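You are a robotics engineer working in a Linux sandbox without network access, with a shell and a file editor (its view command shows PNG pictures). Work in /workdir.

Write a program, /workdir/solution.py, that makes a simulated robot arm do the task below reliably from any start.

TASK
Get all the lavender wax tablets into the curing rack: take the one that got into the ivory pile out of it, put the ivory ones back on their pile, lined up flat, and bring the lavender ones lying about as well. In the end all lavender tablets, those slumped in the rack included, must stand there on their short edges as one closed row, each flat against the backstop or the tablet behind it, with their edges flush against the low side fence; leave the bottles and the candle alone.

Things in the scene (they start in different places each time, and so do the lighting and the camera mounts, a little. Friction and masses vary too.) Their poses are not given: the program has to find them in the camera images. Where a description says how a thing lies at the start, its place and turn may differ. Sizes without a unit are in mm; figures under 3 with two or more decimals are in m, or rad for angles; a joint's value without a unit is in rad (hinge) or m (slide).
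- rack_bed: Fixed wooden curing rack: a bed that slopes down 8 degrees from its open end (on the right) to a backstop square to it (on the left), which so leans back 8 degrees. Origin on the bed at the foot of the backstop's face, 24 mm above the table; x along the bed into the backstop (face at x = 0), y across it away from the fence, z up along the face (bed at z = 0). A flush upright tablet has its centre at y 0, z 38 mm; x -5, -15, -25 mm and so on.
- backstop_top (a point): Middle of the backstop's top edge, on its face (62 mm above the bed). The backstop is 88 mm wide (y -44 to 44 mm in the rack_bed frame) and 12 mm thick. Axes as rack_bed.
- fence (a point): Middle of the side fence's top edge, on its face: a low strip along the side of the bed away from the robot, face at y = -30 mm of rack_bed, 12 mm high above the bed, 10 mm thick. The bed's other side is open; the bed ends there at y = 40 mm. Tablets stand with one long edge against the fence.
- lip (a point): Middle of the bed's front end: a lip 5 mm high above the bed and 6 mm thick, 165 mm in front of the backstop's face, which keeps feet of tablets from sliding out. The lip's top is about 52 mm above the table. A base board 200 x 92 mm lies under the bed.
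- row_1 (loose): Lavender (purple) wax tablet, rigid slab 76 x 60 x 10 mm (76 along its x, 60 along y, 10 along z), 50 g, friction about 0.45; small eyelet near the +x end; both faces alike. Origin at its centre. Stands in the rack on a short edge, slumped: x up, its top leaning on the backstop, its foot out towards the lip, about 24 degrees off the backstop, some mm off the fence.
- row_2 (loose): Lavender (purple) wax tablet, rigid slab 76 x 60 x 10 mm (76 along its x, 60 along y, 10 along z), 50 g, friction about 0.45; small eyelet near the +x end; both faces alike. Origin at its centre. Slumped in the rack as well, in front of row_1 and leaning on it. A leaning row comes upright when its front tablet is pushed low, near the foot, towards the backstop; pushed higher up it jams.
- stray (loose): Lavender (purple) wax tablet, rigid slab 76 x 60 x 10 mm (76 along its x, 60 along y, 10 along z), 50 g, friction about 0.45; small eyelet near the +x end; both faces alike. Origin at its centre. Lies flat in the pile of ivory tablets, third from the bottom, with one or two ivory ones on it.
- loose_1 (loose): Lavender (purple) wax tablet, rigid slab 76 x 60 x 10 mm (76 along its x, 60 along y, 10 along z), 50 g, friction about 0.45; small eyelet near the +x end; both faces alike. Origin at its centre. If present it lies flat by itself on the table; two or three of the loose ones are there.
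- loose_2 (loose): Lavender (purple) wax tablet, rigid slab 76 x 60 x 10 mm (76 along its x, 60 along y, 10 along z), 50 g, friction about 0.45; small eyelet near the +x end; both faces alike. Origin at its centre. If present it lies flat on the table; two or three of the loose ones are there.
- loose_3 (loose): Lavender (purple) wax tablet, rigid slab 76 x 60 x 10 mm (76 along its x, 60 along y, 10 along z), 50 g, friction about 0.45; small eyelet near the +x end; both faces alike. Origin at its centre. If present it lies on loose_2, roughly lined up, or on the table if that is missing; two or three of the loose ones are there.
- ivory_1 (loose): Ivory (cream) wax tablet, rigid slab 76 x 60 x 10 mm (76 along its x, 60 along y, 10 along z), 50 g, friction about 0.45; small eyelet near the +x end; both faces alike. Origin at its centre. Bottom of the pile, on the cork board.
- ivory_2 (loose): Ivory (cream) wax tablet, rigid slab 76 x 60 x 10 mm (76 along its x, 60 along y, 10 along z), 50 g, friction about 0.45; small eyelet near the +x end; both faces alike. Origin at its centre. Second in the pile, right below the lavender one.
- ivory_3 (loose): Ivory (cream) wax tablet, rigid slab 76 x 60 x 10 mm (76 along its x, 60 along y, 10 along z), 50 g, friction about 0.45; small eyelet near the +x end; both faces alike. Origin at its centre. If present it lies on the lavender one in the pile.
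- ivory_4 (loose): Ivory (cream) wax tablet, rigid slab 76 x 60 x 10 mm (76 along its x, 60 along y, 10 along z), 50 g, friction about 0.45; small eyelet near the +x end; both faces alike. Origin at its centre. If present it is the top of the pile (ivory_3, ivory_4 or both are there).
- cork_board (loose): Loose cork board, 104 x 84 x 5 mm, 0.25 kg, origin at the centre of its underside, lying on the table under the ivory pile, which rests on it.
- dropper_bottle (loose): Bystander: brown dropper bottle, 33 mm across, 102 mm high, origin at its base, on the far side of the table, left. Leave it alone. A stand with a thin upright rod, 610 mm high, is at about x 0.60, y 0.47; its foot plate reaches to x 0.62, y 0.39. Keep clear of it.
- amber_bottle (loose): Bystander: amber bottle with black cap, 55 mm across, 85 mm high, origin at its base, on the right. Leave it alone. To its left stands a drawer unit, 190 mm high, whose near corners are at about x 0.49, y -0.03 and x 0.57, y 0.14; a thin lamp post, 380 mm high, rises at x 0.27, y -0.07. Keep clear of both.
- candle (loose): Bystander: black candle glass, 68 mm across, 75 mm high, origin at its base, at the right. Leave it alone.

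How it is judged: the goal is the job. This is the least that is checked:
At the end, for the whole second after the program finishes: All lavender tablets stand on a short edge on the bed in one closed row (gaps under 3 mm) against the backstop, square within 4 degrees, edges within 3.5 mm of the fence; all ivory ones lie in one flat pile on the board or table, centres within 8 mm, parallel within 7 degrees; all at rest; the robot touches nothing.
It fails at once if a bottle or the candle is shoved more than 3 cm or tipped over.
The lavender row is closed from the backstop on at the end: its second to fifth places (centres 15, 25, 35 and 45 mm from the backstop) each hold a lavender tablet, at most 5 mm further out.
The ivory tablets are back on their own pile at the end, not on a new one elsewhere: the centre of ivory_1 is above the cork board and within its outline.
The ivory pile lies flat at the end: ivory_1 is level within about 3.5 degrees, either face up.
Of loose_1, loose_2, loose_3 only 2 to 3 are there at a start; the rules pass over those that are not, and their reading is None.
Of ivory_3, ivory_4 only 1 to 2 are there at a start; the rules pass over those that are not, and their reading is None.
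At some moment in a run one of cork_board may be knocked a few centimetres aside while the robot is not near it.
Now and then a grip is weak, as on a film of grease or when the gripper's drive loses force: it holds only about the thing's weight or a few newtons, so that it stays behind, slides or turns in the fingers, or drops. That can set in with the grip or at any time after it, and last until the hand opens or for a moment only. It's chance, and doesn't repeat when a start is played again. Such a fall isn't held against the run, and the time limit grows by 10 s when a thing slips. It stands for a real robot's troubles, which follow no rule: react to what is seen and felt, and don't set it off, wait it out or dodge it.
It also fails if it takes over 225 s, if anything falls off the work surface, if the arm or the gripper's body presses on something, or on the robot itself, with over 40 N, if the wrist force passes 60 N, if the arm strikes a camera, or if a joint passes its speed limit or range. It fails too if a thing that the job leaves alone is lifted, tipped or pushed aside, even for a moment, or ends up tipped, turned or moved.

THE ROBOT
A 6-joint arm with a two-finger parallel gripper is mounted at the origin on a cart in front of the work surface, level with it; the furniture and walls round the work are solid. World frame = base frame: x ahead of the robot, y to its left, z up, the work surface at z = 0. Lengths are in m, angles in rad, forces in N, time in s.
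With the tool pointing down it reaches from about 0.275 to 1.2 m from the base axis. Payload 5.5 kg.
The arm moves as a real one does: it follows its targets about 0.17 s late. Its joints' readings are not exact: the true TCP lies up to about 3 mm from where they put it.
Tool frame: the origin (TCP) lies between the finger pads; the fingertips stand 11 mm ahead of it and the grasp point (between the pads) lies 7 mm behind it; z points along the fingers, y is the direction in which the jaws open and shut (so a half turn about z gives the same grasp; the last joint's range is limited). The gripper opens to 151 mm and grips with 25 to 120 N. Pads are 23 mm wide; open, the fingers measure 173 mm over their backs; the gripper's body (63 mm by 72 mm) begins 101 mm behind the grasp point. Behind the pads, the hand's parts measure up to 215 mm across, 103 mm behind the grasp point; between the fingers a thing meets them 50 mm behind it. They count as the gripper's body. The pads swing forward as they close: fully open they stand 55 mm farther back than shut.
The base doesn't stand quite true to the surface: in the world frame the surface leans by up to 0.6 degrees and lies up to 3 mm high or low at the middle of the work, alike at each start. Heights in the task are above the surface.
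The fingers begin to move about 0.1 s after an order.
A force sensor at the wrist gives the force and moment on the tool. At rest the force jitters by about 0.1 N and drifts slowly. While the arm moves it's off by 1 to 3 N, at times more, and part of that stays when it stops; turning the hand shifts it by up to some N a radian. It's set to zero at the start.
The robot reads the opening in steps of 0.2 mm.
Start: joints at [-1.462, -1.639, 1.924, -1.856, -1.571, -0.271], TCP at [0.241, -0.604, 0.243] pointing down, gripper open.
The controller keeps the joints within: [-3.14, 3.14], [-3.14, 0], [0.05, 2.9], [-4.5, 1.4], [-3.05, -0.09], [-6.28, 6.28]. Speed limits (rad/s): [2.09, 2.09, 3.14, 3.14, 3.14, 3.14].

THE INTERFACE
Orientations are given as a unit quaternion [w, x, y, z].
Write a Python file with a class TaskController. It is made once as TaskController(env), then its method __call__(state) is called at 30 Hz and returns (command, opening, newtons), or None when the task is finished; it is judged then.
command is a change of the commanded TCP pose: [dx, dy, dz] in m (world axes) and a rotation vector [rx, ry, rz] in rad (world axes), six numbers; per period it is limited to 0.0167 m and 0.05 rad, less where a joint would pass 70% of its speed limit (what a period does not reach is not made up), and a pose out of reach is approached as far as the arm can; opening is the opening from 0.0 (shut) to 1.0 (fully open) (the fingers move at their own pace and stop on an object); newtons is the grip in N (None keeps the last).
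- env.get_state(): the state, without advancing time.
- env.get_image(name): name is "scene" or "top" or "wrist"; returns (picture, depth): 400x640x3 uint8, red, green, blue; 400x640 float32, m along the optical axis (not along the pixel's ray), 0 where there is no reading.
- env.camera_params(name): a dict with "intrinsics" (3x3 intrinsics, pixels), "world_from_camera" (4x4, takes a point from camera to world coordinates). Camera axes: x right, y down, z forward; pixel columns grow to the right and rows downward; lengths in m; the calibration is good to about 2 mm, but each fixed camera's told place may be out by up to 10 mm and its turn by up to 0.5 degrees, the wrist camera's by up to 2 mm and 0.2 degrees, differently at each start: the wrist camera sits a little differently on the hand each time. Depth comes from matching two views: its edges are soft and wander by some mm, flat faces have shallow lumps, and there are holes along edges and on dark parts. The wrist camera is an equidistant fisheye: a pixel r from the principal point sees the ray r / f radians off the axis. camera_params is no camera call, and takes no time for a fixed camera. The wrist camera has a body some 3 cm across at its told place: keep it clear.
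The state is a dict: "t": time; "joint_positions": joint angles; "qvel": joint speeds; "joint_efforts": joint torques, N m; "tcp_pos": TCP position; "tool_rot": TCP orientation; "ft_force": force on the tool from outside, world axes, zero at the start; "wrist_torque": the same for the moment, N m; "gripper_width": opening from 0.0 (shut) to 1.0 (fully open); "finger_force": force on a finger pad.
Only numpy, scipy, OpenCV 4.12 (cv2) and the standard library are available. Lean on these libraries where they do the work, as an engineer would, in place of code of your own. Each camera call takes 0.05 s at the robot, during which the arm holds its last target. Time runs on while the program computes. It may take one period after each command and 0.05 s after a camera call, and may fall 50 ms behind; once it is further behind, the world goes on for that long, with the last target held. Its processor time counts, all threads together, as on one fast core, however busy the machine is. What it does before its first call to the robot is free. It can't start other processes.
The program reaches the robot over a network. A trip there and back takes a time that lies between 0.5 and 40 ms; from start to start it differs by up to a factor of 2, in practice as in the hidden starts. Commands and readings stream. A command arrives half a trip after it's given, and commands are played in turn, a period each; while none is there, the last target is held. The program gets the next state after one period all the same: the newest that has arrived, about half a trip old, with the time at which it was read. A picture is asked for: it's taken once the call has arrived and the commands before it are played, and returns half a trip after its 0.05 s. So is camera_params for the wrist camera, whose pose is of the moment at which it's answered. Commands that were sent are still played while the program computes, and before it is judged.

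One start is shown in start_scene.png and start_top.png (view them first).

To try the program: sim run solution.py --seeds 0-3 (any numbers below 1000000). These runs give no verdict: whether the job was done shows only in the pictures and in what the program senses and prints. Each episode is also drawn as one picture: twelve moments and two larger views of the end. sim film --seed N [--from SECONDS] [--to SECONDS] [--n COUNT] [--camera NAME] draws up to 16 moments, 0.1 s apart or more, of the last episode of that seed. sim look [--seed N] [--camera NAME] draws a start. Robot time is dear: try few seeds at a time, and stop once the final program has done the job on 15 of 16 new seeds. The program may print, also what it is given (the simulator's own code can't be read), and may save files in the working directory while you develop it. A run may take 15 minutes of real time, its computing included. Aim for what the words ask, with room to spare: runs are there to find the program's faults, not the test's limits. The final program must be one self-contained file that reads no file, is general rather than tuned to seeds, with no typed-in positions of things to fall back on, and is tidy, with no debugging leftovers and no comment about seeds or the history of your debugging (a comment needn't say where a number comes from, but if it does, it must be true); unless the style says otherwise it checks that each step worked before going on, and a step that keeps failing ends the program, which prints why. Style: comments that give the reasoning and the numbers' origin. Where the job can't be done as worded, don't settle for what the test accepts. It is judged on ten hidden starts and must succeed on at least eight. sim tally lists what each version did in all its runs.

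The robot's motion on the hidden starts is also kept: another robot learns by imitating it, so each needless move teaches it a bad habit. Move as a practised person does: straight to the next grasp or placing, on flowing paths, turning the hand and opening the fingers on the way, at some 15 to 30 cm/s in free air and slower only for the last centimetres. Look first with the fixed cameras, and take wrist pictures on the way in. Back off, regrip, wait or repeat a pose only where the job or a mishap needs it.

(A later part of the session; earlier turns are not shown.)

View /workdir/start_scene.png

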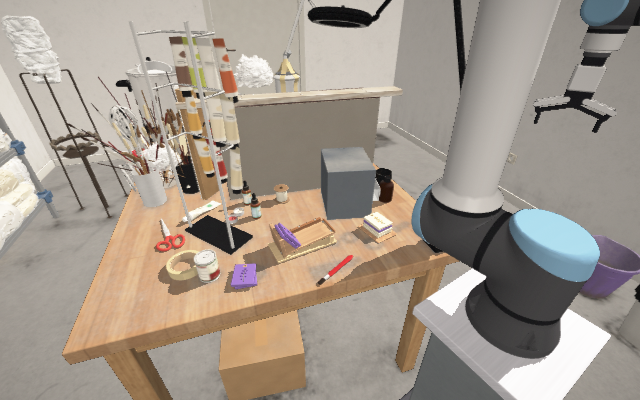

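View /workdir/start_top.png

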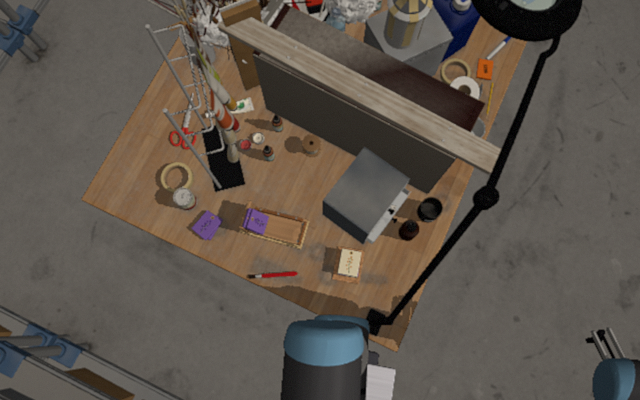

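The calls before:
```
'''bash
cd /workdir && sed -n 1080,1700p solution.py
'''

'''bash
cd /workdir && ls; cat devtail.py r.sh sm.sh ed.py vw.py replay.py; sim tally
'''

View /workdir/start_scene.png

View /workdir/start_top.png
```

```text
        return to_poses(self.goal)

    @property
    def width(self):
        return self.state["gripper_width"] * FULL_OPENING

    def sense(self, state):
        self.state = state
        self.forces = self.forces[-14:] + [state["ft_force"]]

    def look(self, name="wrist"):
        told = self.env.camera_params(name)
        fisheye = name == "wrist"
        picture = self.env.get_image(name)
        if name not in self.rays:
            self.rays[name] = View.rays(told["intrinsics"], fisheye)
        camera = told["world_from_camera"] @ (self.mount if fisheye else np.eye(4))
        view = View(picture, camera, told["intrinsics"], self.rays[name], fisheye)
        view.tool = told["world_from_camera"] @ self.tool_from_camera if fisheye else None
        return view

    def calibrate(self):
        """With the hand at rest and fully open, find how the camera really sits on it."""
        self.tool_from_camera = np.linalg.inv(self.env.camera_params("wrist")["world_from_camera"]) @ self.tool
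        self.mount = calibrate_mount(self.look(), self.tool)

    def wait(self, seconds, until=lambda: False):
        for _ in range(round(seconds / PERIOD)):
            if until():
                return
            yield

    def settle(self, tolerance=1.2 * MM):
        """Let the arm catch up with its target."""
        target = self.target
        yield from self.wait(0.8, lambda: np.linalg.norm(self.state["tcp_pos"] - target[:3, 3]) < tolerance
                             and angle_between(self.tool, target) < tolerance / 0.3)

    def holding(self):
        return self.width > self.load.span - 0.75 * SQUEEZE

    def follow(self, states, opening=None):
        """Run through the states; the fingers go to `opening` once the way out is done."""
        start, way_out = self.goal[:3], np.linalg.norm(self.way_out if self.way_out is not None else 0)
        for index, state in enumerate(states):
            self.goal = state
            if np.linalg.norm(self.state["tcp_pos"] - start) >= 0.7 * way_out:
                self.opening = self.opening if opening is None else opening
            yield
            # The sensor drifts with the hand's turn, so only a quick rise counts as a knock.
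            if np.linalg.norm(np.median(self.forces[-3:], axis=0) - np.median(self.forces, axis=0)) > 15:
                for self.goal in states[max(index - 12, 0):index + 1][::-2]:
                    yield
                self.way_out = UP * 15 * MM
                raise Setback("the hand met something")
            if self.load is not None and not self.holding():
                yield from self.brake(states[index:])
                self.load = None
                raise Setback("the load slipped out of the fingers")
        self.opening = self.opening if opening is None else opening
        self.way_out = None

    def brake(self, states):
        """Come to rest on the path."""
        for place in np.cumsum(np.linspace(1, 0, 8)):
            self.goal = np.array([np.interp(place, np.arange(len(states)), column) for column in states.T])
            yield
        self.way_out = UP * 15 * MM

    def straight(self, pose):
        path = np.linspace(self.goal, to_state(pose, self.goal[5]), 30)
        self.way_out = None
        yield from self.follow(timed(path, gentle_end=True))

    def travel(self, pose, boxes, opening=None, way_in=None, over_lamp=False):
        """One flowing move to `pose`: out of where the hand is, round the boxes, and in by
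        the three offsets `way_in`, if given."""
        start, end = self.goal, to_state(pose, self.goal[5])
        head, tail = [start], [end]
        if self.way_out is not None:
            head += [start + np.r_[self.way_out * share, 0, 0, 0] for share in (0.5, 1, 1.3)]
        if way_in is not None:
            tail = [end + np.r_[offset, 0, 0, 0] for offset in way_in] + tail
        width = self.opening if opening is None else opening
        path = plan_path(np.array(head), np.array(tail), lambda poses, margin: crowding(
            poses, width, boxes, self.load, ROOM_ON_WAY, margin, over_lamp), self.rng)
        states = timed(path, self.way_out is not None, way_in is not None)
        # The fingers move at 0.16 m/s, and must have arrived before the last stretch.
        needed = (0.8 + abs(width - self.opening) / 0.16) / PERIOD
        if width != self.opening and len(states) < needed:
            places = np.linspace(0, len(states) - 1, int(needed))
            states = np.column_stack([np.interp(places, np.arange(len(states)), column) for column in states.T])
        yield from self.follow(states, opening)

    def close_on(self, load):
        """Grip; a grip that is felt to be weak is opened and taken again."""
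        for _ in range(3):
            self.opening = load.span - SQUEEZE
            yield from self.wait(0.5, lambda: self.state["finger_force"] > 0.7 * GRIP)
            if self.state["finger_force"] > 0.7 * GRIP and abs(self.width - load.span) < 5 * MM:
                self.load = load
                return
            missed = abs(self.width - load.span) >= 5 * MM
            yield from self.let_go(load.span)
            if missed:
                break
            print("The grip is weak; taking it again.")
        self.way_out = -self.target[:3, 2] * 35 * MM
        raise Setback("the fingers found nothing firm to hold")

    def let_go(self, span):
        self.load, self.opening = None, span + 2 * FINGER_ROOM
        yield from self.wait(0.6, lambda: self.width > self.opening - MM)

    def push(self, direction, brisk, gentle):
        """Push for the distance `brisk`, then up to `gentle` slowly, until something firm
        is felt. Returns whether it was."""
        rest = np.mean(self.forces[-4:], axis=0)
        done = speed = 0.0
        while done < brisk + gentle:
            wanted, firm = (0.028, 12) if done < brisk - 2 * MM else (0.009, 5)
            if (rest - self.forces[-1]) @ direction > firm:
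                # The target runs ahead of the hand; drawing it back ends the push at once.
                ahead = (self.goal[:3] - self.state["tcp_pos"]) @ direction
                self.goal = self.goal - np.r_[direction * (ahead + MM), 0, 0, 0]
                yield
                return True
            speed += np.clip(wanted - speed, -0.006, 0.006)
            done += speed * PERIOD
            self.goal = self.goal + np.r_[direction * speed * PERIOD, 0, 0, 0]
            yield
        yield from self.settle(0.4 * MM)
        return False


# ---------------------------------------------------------------- the job

Taken = namedtuple("Taken", "stack rest from_pile grasp opening")


def straight_in(offset):
    return np.outer([1.3, 1, 0.5], offset)


class Job:
    MOST_SETBACKS = 8
    FLUSH = 1.6 * MM

    def __init__(self, robot, rng):
        self.robot, self.scene = robot, Scene(rng)
        self.lookout = None
        self.totals = None  # The numbers of lavender and of ivory tablets.
        self.in_sight = None  # A stack that was seen from where the hand now is.
        self.taken = None
        self.row_done = False

    def run(self):
        try:
            yield from self.arrive()
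        except Setback as why:
            print(f"Stopped before the work began: {why}.")
            return
        setbacks, lost = 0, False
        while True:
            try:
                if lost:
                    yield from self.recover()
                    lost = False
                stack = self.next_stack()
                if stack is not None:
                    yield from self.fetch(stack)
                elif not self.row_done:
                    yield from self.square_row()
                elif self.scene.counts() != self.totals:
                    raise Setback(f"(lavender, ivory) tablets are {self.scene.counts()}, not {self.totals}")
                else:
                    print("Done.")
                    return
            except Setback as why:
                print(f"Setback at {self.robot.state['t']:.0f} s: {why}.")
                setbacks, lost = setbacks + 1, True
                if setbacks > self.MOST_SETBACKS:
                    print("Stopped: the steps keep failing.")
                    return

    def next_stack(self):
        """Ivory goes back as soon as the pile is clear. The loose lavender tablets go before
        the stray, since they leave free spots; what lies highest may lie on something."""
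        scene, hand = self.scene, self.robot.goal[:3]
        ivory = [stack for stack in scene.loose if not stack.lavender and scene.pile_cleared]
        lavender = [stack for stack in scene.loose if stack.lavender]
        if self.in_sight in ivory + lavender + [scene.pile] and not self.scene.pile_cleared:
            return self.in_sight
        if ivory or lavender:
            return min(ivory or lavender, key=lambda stack: np.linalg.norm(stack.centre - hand) - 20 * stack.centre[2])
        return None if scene.pile_cleared else scene.pile

    # --- looking over the table

    def arrive(self):
        """Find the rack with the top camera, swing over the lamp, and look the table over
        on the way down."""
        robot, scene = self.robot, self.scene
        robot.calibrate()
        top = robot.look("top")
        row = self.row_in(top)
        # From 0.5 m up, the wrist camera takes in the whole work area.
        poses = to_poses(np.array([(row[0] + dx, row[1] + dy, 0.3, 0, 0, np.pi)
                                   for dx in (0.09, 0.07, 0.11) for dy in (-0.1, -0.13, -0.16)]))
        self.lookout = cheapest(poses, crowding(poses, FULL_OPENING, [], room=ROOM_ON_WAY) + 0.02 * np.arange(9),
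                                "there is no room above the rack")
        yield from robot.travel(self.lookout, [], over_lamp=True)
        yield from robot.settle()
        view = robot.look()
        scene.see_table(view)
        scene.find_rack(view)
        scene.survey(view)
        scene.see_clutter(view, 5 * MM, 3 * MM)
        scene.see_bare_table(view)
        # The top camera adds what stands behind the drawer unit, once the row has lined it up.
        top.points += np.float32(self.row_in(view) - row)
        scene.see_clutter(top, 35 * MM, 6 * MM)
        scene.guess_stack(view, True)
        self.totals = (SLUMPED + scene.outside_row(), scene.counts()[1])

    def row_in(self, view):
        """The middle of the slumped row: the lavender that stands above any loose stack."""
        area = self.scene.work_area(view)
        table = np.median(view.points[area, 2])
        points = view.points[area & view.lavender & (view.points[..., 2] > table + 0.045)]
        if len(points) < 30:
            raise Setback("the slumped row is not in the picture")
        return np.median(points, axis=0)

    def recover(self):
        """Put down what is still in the hand, and look the table over again."""
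        robot, scene = self.robot, self.scene
        self.in_sight = None
        if robot.load is not None:
            yield from self.put_on_table(False)
        elif (yield from self.find_left_behind()):
            return
        yield from robot.travel(self.lookout, scene.boxes(), FULL_OPENING)
        yield from robot.settle()
        view = robot.look()
        scene.see_table(view)
        scene.see_rack(view)
        scene.survey(view)
        for lavender, found, total in zip((True, False), scene.counts(), self.totals):
            if found < total:
                scene.guess_stack(view, lavender)
        self.row_done = False

    def find_left_behind(self):
        """After a slip right at the grasp, a look from just above will do if the stack is whole."""
        robot, scene = self.robot, self.scene
        taken, self.taken = self.taken, None
        if taken is None or np.linalg.norm(robot.goal[:3] - taken.grasp[:3, 3]) > 0.07:
            return False
        robot.way_out = None
        yield from robot.travel(backed(taken.grasp, LOOK_BACK), scene.boxes(), taken.opening)
        seen = yield from self.look_at(taken.stack, 0.55, 0.03)
        if seen is None or (seen.level, seen.lavender) != (taken.stack.level, taken.stack.lavender):
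            return False
        seen.on_stray = taken.stack.on_stray
        if taken.from_pile:
            scene.pile = seen
        else:
            scene.loose = [stack for stack in scene.loose if stack is not taken.rest] + [seen]
        self.in_sight = seen
        return True

    def look_at(self, expected, least_seen, within):
        """The stack that a picture shows nearest to the expected one, or None."""
        yield from self.robot.settle()
        view = self.robot.look()
        return self.stack_near(view, expected, least_seen, within)

    def stack_near(self, view, expected, least_seen, within):
        scene = self.scene
        scene.see_table_near(view, expected.centre)
        for lavender in (expected.lavender, not expected.lavender):
            stacks = [stack for stack in scene.stacks_in(view, least_seen, expected.centre, [lavender])
                      if np.linalg.norm(stack.centre - expected.centre) < within]
            if stacks:
                return min(stacks, key=lambda stack: np.linalg.norm(stack.centre - expected.centre)
                           - 3 * stack.centre[2])
        return None

    # --- taking and putting

    def portion(self, stack):
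        """How many tablets to take from a stack at once."""
        if stack is self.scene.pile:
            return min(stack.level - BELOW_STRAY, 3)
        return stack.level - 1 if stack.on_stray else 1

    def grasp_for(self, stack):
        scene, count = self.scene, self.portion(stack)
        detour = 12.0  # What it costs to lay a tablet aside and take it again.

        def onward_cost(load, pose):
            if load.lavender and count == 1 and load.span == WIDTH and abs(load.pose[0, 2]) > 0.2:
                poses, costs = rack_places(scene, load)
            elif not load.lavender and scene.pile_cleared:
                poses, costs = pile_places(scene, load)
            else:
                return detour if load.lavender or scene.pile_cleared else 0
            return min((costs + move_time(pose, poses)).min(), detour)

        return choose_grasp(scene, stack, count, self.robot.target, onward_cost)

    def fetch(self, stack):
        """Take the top of a stack to where it has to go, or a step nearer."""
        robot, scene = self.robot, self.scene
        pose, load = self.grasp_for(stack)
        if stack is not self.in_sight:
            boxes = scene.boxes() + [scene.pile.box(spread=0.03)]
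            back = LOOK_BACK + (15 * MM if load.count > 2 else 0)
            yield from robot.travel(backed(pose, back), boxes, load.span + 2 * FINGER_ROOM)
            seen = yield from self.look_at(stack, 0.55, 0.08 if stack is scene.pile else 0.05)
            if seen is None or (stack is scene.pile and not scene.on_board(seen)):
                raise Setback("a tablet is not where it was")
            if stack is scene.pile:
                scene.set_pile(seen)
            else:
                seen.on_stray = stack.on_stray and seen.level == stack.level
                scene.loose[scene.loose.index(stack)] = seen
            self.in_sight = seen
            return
        self.in_sight = None
        opening = load.span + 2 * FINGER_ROOM
        if move_time(robot.target, pose) < 0.1 and opening == robot.opening:
            yield from robot.straight(pose)
        else:
            yield from robot.travel(pose, scene.boxes(stack, load.count), opening,
                                    straight_in(-pose[:3, 2] * (THICK * load.count + 10 * MM)))
        yield from robot.settle(1.5 * MM)
        yield from robot.close_on(load)
        robot.way_out = unit(UP + stack.pose[:3, 2] * np.sign(stack.pose[2, 2])) * 22 * MM

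        rest = Stack(stack.lowered(load.count), stack.lavender or stack.on_stray, stack.level - load.count)
        from_pile = stack is scene.pile
        if from_pile:
            scene.pile = Stack(rest.pose, False, rest.level)
        else:
            scene.loose = [other for other in scene.loose if other is not stack] + [rest] * (rest.level > 0)
        self.taken = Taken(stack, rest, from_pile, pose, opening)
        if load.lavender:
            yield from self.put_in_rack()
        elif scene.pile_cleared:
            yield from self.put_on_pile()
        else:
            yield from self.put_on_table(from_pile)

    def check_load(self, view):
        robot = self.robot
        seen = self.scene.see_load(view, view.tool, robot.load)
        if seen is None:
            raise Setback("the load cannot be made out in the fingers")
        moved = np.linalg.norm(seen.pose[:3, 3] - robot.load.pose[:3, 3])
        turned = angle_between(seen.pose, robot.load.pose)
        if moved > 4 * MM or turned > 4 * DEG:
            print(f"The load has slid by {moved / MM:.0f} mm and turned by {turned / DEG:.0f} degrees.")
        robot.load = seen

    def set_down(self, pose, boxes, way_in):
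        """Go in, let go, and return a picture of the result."""
        robot = self.robot
        load = robot.load
        yield from robot.travel(pose, boxes, way_in=way_in)
        yield from robot.settle(0.7 * MM)
        self.taken = None
        yield from robot.let_go(load.span)
        robot.way_out = -pose[:3, 2] * (THICK * load.count + 20 * MM)
        yield
        return robot.look()

    def put_in_rack(self):
        robot, scene = self.robot, self.scene
        self.row_done = False
        for looked in (False, True):
            poses, costs = rack_places(scene, robot.load)
            if robot.load.span != WIDTH or costs.min() >= BLOCKED:
                yield from self.put_on_table(False)
                return
            pose = poses[costs.argmin()]
            aside = scene.rack[:3, 1] * 3 * MM  # The foot comes down clear of the fence.
            if not looked:
                yield from robot.travel(shifted(backed(pose, 40 * MM), aside),
                                        scene.boxes() + [scene.pile.box(spread=0.03)])
                yield from robot.settle()
                view = robot.look()
                scene.see_rack(view)
                self.check_load(view)
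        way_in = aside + np.outer([24 * MM, 16 * MM, 5 * MM], -pose[:3, 2])
        view = yield from self.set_down(pose, scene.boxes()[:1] + scene.row_boxes(), way_in)
        before = scene.row_front
        scene.see_rack(view)
        if not scene.see_row(view, view.lavender) or scene.row_front > before - THICK / 2:
            raise Setback("the tablet did not stay on the row")

    def put_on_table(self, stray_under):
        robot, scene = self.robot, self.scene
        poses, costs = table_places(scene, robot.load, robot.target, stray_under)
        pose = cheapest(poses, costs, "there is no room to put the load down")
        yield from robot.travel(shifted(pose, UP * 30 * MM), scene.boxes())
        yield from robot.settle()
        view = robot.look()
        scene.see_table_near(view, pose[:3, 3])
        planned = robot.load
        try:
            self.check_load(view)
        except Setback:
            pose = shifted(pose, UP * 15 * MM)  # However it hangs, from here it drops harmlessly.
        load = robot.load
        if angle_between(load.pose, planned.pose) < 6 * DEG and load is not planned:
            pose = pose @ planned.pose @ np.linalg.inv(load.pose)
        elif load is not planned:
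            pose = cheapest(*table_places(scene, load, robot.target, stray_under),
                            "there is no room to put the load down")
        if load is not planned:
            corners = to_world(pose @ load.pose, face_points(2, 2, 0) - UP * THICK * (load.count - 0.5))
            pose = shifted(pose, UP * (DROP - scene.height(corners).min()))
        view = yield from self.set_down(pose, scene.boxes(), straight_in(UP * 14 * MM))
        seen = self.stack_near(view, Stack(pose @ load.pose, load.lavender, load.count), 0.55, 0.04)
        if seen is None:
            raise Setback("the load is not where it was put")
        scene.loose.append(seen)
        self.in_sight = seen
        if seen.level != load.count:
            raise Setback("part of the load stayed behind or fell")
        if stray_under:
            seen.on_stray = seen.level > 1
            scene.set_pile(scene.pile)

    def put_on_pile(self):
        robot, scene = self.robot, self.scene
        poses, costs = pile_places(scene, robot.load)
        if costs.min() >= BLOCKED:
            yield from self.put_on_table(False)
            return
        costs += move_time(robot.target, poses)
        lookout = look_past_load(scene, poses[costs.argmin()], robot.load, robot.target)
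        yield from robot.travel(lookout, scene.boxes() + [scene.pile.box(spread=0.04)])
        yield from robot.settle()
        view = robot.look()
        self.check_load(view)
        seen = self.stack_near(view, scene.pile, 0.4, 0.08)
        if seen is None or seen.lavender or not scene.on_board(seen):
            scene.pile_cleared = seen is None or not seen.lavender
            raise Setback("the pile is not as it was left")
        scene.pile = seen
        load = robot.load
        poses, costs = pile_places(scene, load)
        pose = cheapest(poses, costs + move_time(robot.target, poses), "there is no room over the pile")
        view = yield from self.set_down(pose, scene.boxes(), straight_in(UP * 14 * MM))
        expected = Stack(seen.lowered(-load.count), False, seen.level + load.count)
        top = self.stack_near(view, expected, 0.55, 0.02)
        if top is None or top.level != expected.level:
            raise Setback("the ivory did not come to lie on the pile")
        scene.pile = top

    # --- closing the row

    def square_row(self):
        """Push the row upright, then nudge against the fence what stands off it."""
        scene = self.scene
        for _ in range(5):
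            if not self.row_upright():
                yield from self.push_foot()
            gaps = yield from self.inspect_row()
            if self.row_upright():
                if gaps.max() < self.FLUSH:
                    self.row_done = True
                    return
                yield from self.nudge(gaps)
        raise Setback(f"the row will not close (it leans by {scene.row_lean / DEG:.0f} degrees)")

    def row_upright(self):
        scene = self.scene
        return (abs(scene.row_lean) < 2 * DEG
                and -scene.row_front < scene.row_count() * THICK + 2.5 * MM)

    def push_foot(self):
        """The shut fingers slide 2.5 mm above the bed; the hand leans far enough for its
        links to stay off the upright row."""
        robot, scene = self.robot, self.scene
        start = scene.row_front - 5 * MM
        stroke = -(self.totals[0] - scene.outside_row()) * THICK - start
        along = scene.rack[:3, 0]
        leans = np.array([14, 18, 22]) * DEG
        poses = np.array([rack_tool(scene, (start - HALF_PAD * np.cos(lean), MM, 2.5 * MM + HALF_PAD * np.sin(lean)),
                                    lean, 0) for lean in leans])
        boxes = scene.boxes(row=False)
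        cost = approach_cost(poses, 0, boxes) + crowding(shifted(poses, along * stroke), 0, boxes) + leans
        pose = cheapest(poses, cost, "there is no room to push the row")
        yield from robot.travel(pose, scene.boxes(), 0, np.outer([1.3, 1, 0.5], UP * 12 * MM) - along * 5 * MM)
        yield from robot.settle(2 * MM)
        felt = yield from robot.push(along, stroke - 3 * MM, 27 * MM)
        robot.way_out = -along * 4 * MM - pose[:3, 2] * 12 * MM
        if not felt:
            raise Setback("the row gave way without end")
        scene.row_lean, scene.row_front = 0.0, to_local(scene.rack, robot.goal[:3])[0] + 18 * MM

    def inspect_row(self):
        """Look at the row's front and top between the open fingers; returns the fence gaps."""
        robot, scene = self.robot, self.scene
        opening = WIDTH + 30 * MM
        poses = np.array([rack_tool(scene, (x, 0, LENGTH + 14 * MM), lean * DEG, opening)
                          for lean in (16, 12) for x in (-0.03, -0.015)])
        pose = cheapest(poses, crowding(poses, opening, scene.boxes()) + 0.05 * np.arange(4),
                        "there is no room over the row")
        yield from robot.travel(pose, scene.boxes(), opening)
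        yield from robot.settle(0.8 * MM)
        view = robot.look()
        scene.see_rack(view)
        if not scene.see_row(view, view.lavender):
            raise Setback("the row cannot be made out")
        return scene.fence_gaps(view)

    def nudge(self, gaps):
        """The near pad, flat on the edges of the rearmost tablets that stand off, slides
        them to the fence. It works at half height, low enough not to tip them."""
        robot, scene = self.robot, self.scene
        first = np.argmax(gaps >= self.FLUSH)
        stroke = gaps.max() + 3 * MM
        tip = (scene.row_front + THICK * (len(gaps) - first) - 4.5 * MM - HALF_PAD, WIDTH / 2 + stroke - robot.opening / 2, LENGTH / 2)
        pose = rack_tool(scene, tip, 0, robot.opening)
        yield from robot.travel(pose, scene.boxes(row=False), way_in=straight_in(scene.rack[:3, 2] * 36 * MM))
        yield from robot.settle(MM)
        across = scene.rack[:3, 1]
        yield from robot.push(-across, stroke - 2 * MM, 4 * MM)
        yield from robot.straight(shifted(robot.target, across * 4 * MM))
        robot.way_out = scene.rack[:3, 2] * 36 * MM


class TaskController:
    def __init__(self, env):
        cv2.setNumThreads(1)
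        self.env, self.robot, self.steps = env, None, None

    def __call__(self, state):
        if self.robot is None:
            rng = np.random.default_rng(0)
            self.robot = Robot(self.env, state, rng)
            self.steps = Job(self.robot, rng).run()
        robot = self.robot
        robot.sense(state)
        before = robot.target
        try:
            next(self.steps)
        except StopIteration:
            return None
        after = robot.target
        turn = Rotation.from_matrix(after[:3, :3] @ before[:3, :3].T).as_rotvec()
        return np.r_[after[:3, 3] - before[:3, 3], turn], robot.opening / FULL_OPENING, GRIP
```

```text
a1.py
a2.py
a3.py
a4.py
a5.py
a6.py
a7.py
base.py
cases
data
dev.py
devtail.py
dry.py
e1.py
e2.py
e3.py
e3body.py
e4.py
e4body.py
e5.py
ed.py
ex
extail.py
kin.py
last.txt
lg.py
ortho.py
p1.py
p2.py
p3.py
pics
probe.py
r.sh
replay.py
runs
sm.sh
solution.py
start_scene.png
start_top.png
t1.py
t2.py
t3.py
vw.py


# ======== development wrapper
import pickle as _pk, os as _os, time as _tm, traceback as _tb
_TC=TaskController; _R={'views':[],'log':[],'ev':[]}
def _t(): return _R['log'][-1][0]['t'] if _R['log'] else 0
def _say(*a):
    s='%.1f '%_t()+' '.join(str(x) for x in a); _R['ev'].append(s)
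_pr=print
def print(*a): _say(*a); _pr(*a)
_vi=View.__init__
def _vinit(self,picture,camera,intrinsics,rays,fisheye):
    _vi(self,picture,camera,intrinsics,rays,fisheye); _R['views'].append((_t(),picture,camera,intrinsics,fisheye,_R['log'][-1][0]))
View.__init__=_vinit
def _f(x): return np.round(np.asarray(x,float),1).tolist()
def _st(s): return None if s is None else (_f(s.centre/MM),_f(np.arctan2(s.pose[1,0],s.pose[0,0])/DEG%180),_f(np.arccos(min(1,abs(s.pose[2,2])))/DEG),'L' if s.lavender else 'I',s.level)
def _wrap(cls,name,show):
    f=getattr(cls,name) if cls else globals()[name]
    def g(*a,**k):
        t=_tm.process_time();r=f(*a,**k);_say(name,'[%dms]'%((_tm.process_time()-t)*1e3),show(a,r));return r
    setattr(cls,name,g) if cls else globals().__setitem__(name,g)
def _ld(l): return None if l is None else (_f(l.pose[:3,3]/MM),_f(np.arctan2(l.pose[0,2],-l.pose[2,2])/DEG),l.count,l.span)
_wrap(Scene,'see_rack',lambda a,r:(r,_f(a[0].rack[:3,3]/MM),round(np.arctan2(a[0].rack[1,0],a[0].rack[0,0])/DEG,2)))
_wrap(Scene,'see_row',lambda a,r:(r,_f(a[0].row_lean/DEG),_f(a[0].row_front/MM),a[0].row_count()))
_wrap(Scene,'survey',lambda a,r:(_st(a[0].pile),[_st(s) for s in a[0].loose]))
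_wrap(Scene,'see_load',lambda a,r:(_ld(a[3]),_ld(r)))
_wrap(Scene,'fence_gaps',lambda a,r:_f(r/MM))
_wrap(Job,'stack_near',lambda a,r:(_st(a[2]),_st(r)))
_wrap(None,'choose_grasp',lambda a,r:(_ld(r[1]),_f(to_state(r[0],0)[3:]/DEG)))
_wrap(None,'plan_path',lambda a,r:(_f(r[-1,:3]/MM),_f(r[-1,3:]/DEG),'zmax',_f(r[:,2].max()/MM),'len',_f(np.linalg.norm(np.diff(r[:,:3],axis=0),axis=1).sum()/MM),'cost',_f(a[2](to_poses(r[20:-20:3]),0.).max())))
_push=Robot.push
def _push2(self,d,b,g):
    p=self.goal[:3].copy();k=len(_R['log']);r=yield from _push(self,d,b,g)
    F=np.array([l[0]['ft_force'] for l in _R['log'][k:]]);_say('push',r,'brisk',_f(b/MM),'went',_f((self.state['tcp_pos']-p)@d/MM),_f(((F[0]-F)@d)[::-3][::-1]));return r
Robot.push=_push2
class TaskController(_TC):
    def __call__(self,state):
        _R['log'].append((dict(state),None if self.robot is None else (self.robot.goal.copy(),self.robot.opening)))
        try: r=_TC.__call__(self,state)
        except Exception: _say(_tb.format_exc());_pr(_tb.format_exc());r=None
        if len(_R['log'])==1:
            c=self.env.camera_params('scene')['world_from_camera'];self.dir='/workdir/runs/%d'%(abs(c[0,3])*1e6);_os.makedirs(self.dir,exist_ok=True)
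            for f in _os.listdir(self.dir):_os.remove(self.dir+'/'+f)
            _pr(self.dir);self.nv=self.ne=self.nl=0
        if r is None or len(_R['log'])%6==0:
            for i in range(self.nv,len(_R['views'])): _pk.dump(_R['views'][i],open(self.dir+'/v%02d.pkl'%i,'wb'));_R['views'][i]=None
            self.nv=len(_R['views'])
            with open(self.dir+'/ev.txt','a') as f: f.write(''.join(e+'\n' for e in _R['ev'][self.ne:]))
            with open(self.dir+'/log.pkl','ab') as f: _pk.dump(_R['log'][self.nl:],f)
            self.ne=len(_R['ev']);self.nl=len(_R['log'])
        return r
#!/bin/bash
cd /workdir; cat solution.py devtail.py > dev.py; sim run dev.py --seeds $1 | tee last.txt
python3 - <<'P'
import re,os
t=open('/workdir/last.txt').read()
for m in re.finditer(r'seed (\d+): .*?(/workdir/runs/\d+)',t,re.S):
    l='/workdir/runs/s'+m[1]
    if os.path.islink(l):os.remove(l)
    os.symlink(m[2],l)
P
for s in "$@"; do echo == $s; grep -E "push|gaps|see_row|Setback|choose|slid|weak|Error|plan_path.*len', [3-9][0-9][0-9]" runs/s$s/ev.txt | cut -c1-170; done
class Ed:
    def __init__(s): s.t=open('/workdir/solution.py').read()
    def r(s,a,b):
        assert s.t.count(a)==1,(s.t.count(a),a); s.t=s.t.replace(a,b)
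    def between(s,a,b,new):
        assert s.t.count(a)==1,(s.t.count(a),a); i=s.t.index(a);j=s.t.index(b,i); s.t=s.t[:i]+new+s.t[j:]
    def w(s): open('/workdir/solution.py','w').write(s.t)
from solution import *
import pickle,glob,sys
np.set_printoptions(precision=2,suppress=True,linewidth=200)
_r={}
def load(run,i):
    t,pic,cam,K,fish,st=pickle.load(open(f'runs/{run}/v{i:02d}.pkl','rb'))
    if fish not in _r:_r[fish]=View.rays(K,fish)
    v=View(pic,cam,K,_r[fish],fish);v.rgb=pic[0];v.t=t;v.st=st;return v
def nviews(run): return len(glob.glob(f'runs/{run}/v*.pkl'))
def sheet(run,idx,out='pics/v.png',cols=4,sc=.75):
    ims=[]
    for i in idx:
        t,pic=pickle.load(open(f'runs/{run}/v{i:02d}.pkl','rb'))[:2];o=cv2.resize(pic[0],None,fx=sc,fy=sc);cv2.putText(o,'%d t=%.1f'%(i,t),(5,18),0,.6,(0,255,255),2);ims.append(o)
    while len(ims)%cols:ims.append(ims[0]*0)
    cv2.imwrite(out,np.vstack([np.hstack(ims[i:i+cols]) for i in range(0,len(ims),cols)])[...,::-1])
if __name__=='__main__':
    run=sys.argv[1];a=int(sys.argv[2]) if len(sys.argv)>2 else 2;b=int(sys.argv[3]) if len(sys.argv)>3 else nviews(run);sheet(run,range(a,min(b,nviews(run))))
import sys,pickle,copy,numpy as np,solution as S,vw,lg
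def replay(run,hook=None):
    L=lg.load('runs/'+run);k=[0]
    class Env:
        def camera_params(s,n): return {'world_from_camera':vw.load(run,0).camera}
    def look(self,name='wrist'):
        v=vw.load(run,k[0]);k[0]+=1
        if v.fisheye: v.tool=v.camera@np.linalg.inv(self.mount)@self.tool_from_camera
        return v
    S.Robot.look=look
    c=S.TaskController(Env())
    for st,_ in L:
        if c(st) is None:break
if __name__=='__main__':
    tr=S.Robot.travel;cases=[]
    def travel(self,pose,boxes,opening=None,way_in=None,over_lamp=False):
        cases.append(dict(run=run,t=self.state['t'],goal=self.goal.copy(),load=self.load,way_out=self.way_out,open0=self.opening,pose=pose,boxes=boxes,opening=opening,way_in=way_in,over_lamp=over_lamp))
        return tr(self,pose,boxes,opening,way_in,over_lamp)
    S.Robot.travel=travel
    ns=S.Job.next_stack;jobs=[]
    def nx(self): jobs.append((run,self.robot.state['t'],copy.deepcopy(self.scene),self.robot.goal.copy(),self.totals));return ns(self)
    S.Job.next_stack=nx
    for run in sys.argv[1:]:
        print(run);replay(run)
    pickle.dump(cases,open('cases/travel.pkl','wb'));pickle.dump(jobs,open('cases/jobs.pkl','wb'));print(len(cases))
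version 1, probe.py: 6 runs, on seeds 0-5; peak wrist force 0 N, highest fall 0 mm, largest shift of a thing to be left alone 0 mm
version 2, probe.py: 24 runs, on seeds 6-29; peak wrist force 0 N, highest fall 0 mm, largest shift of a thing to be left alone 0 mm
version 3, e1.py: 1 runs, on seeds 1; peak wrist force 6 N, highest fall 0 mm, largest shift of a thing to be left alone 0 mm
version 4, e1.py: 1 runs, on seeds 1; peak wrist force 4 N, highest fall 0 mm, largest shift of a thing to be left alone 0 mm
version 5, e2.py: 1 runs, on seeds 1; peak wrist force 0 N, highest fall 0 mm, largest shift of a thing to be left alone 0 mm
version 6, e3.py: 1 runs, on seeds 1; peak wrist force 61 N, highest fall 0 mm, largest shift of a thing to be left alone 0 mm
version 7, e4.py: 1 runs, on seeds 1; peak wrist force 11 N, highest fall 0 mm, largest shift of a thing to be left alone 10 mm
version 8, dev.py: 1 runs, on seeds 1; peak wrist force 8 N, highest fall 0 mm, largest shift of a thing to be left alone 10 mm
version 9, dev.py: 1 runs, on seeds 1; peak wrist force 11 N, highest fall 0 mm, largest shift of a thing to be left alone 16 mm
version 10, e5.py: 4 runs, on seeds 1-4; peak wrist force 1 N, highest fall 0 mm, largest shift of a thing to be left alone 0 mm
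version 11, dev.py: 4 runs, on seeds 0-3; peak wrist force 81 N, highest fall 0 mm, largest shift of a thing to be left alone 31 mm
version 12, dev.py: 6 runs, on seeds 0,2-6; peak wrist force 15 N, highest fall 38 mm, largest shift of a thing to be left alone 33 mm
The program as it stands hasn't run.
```

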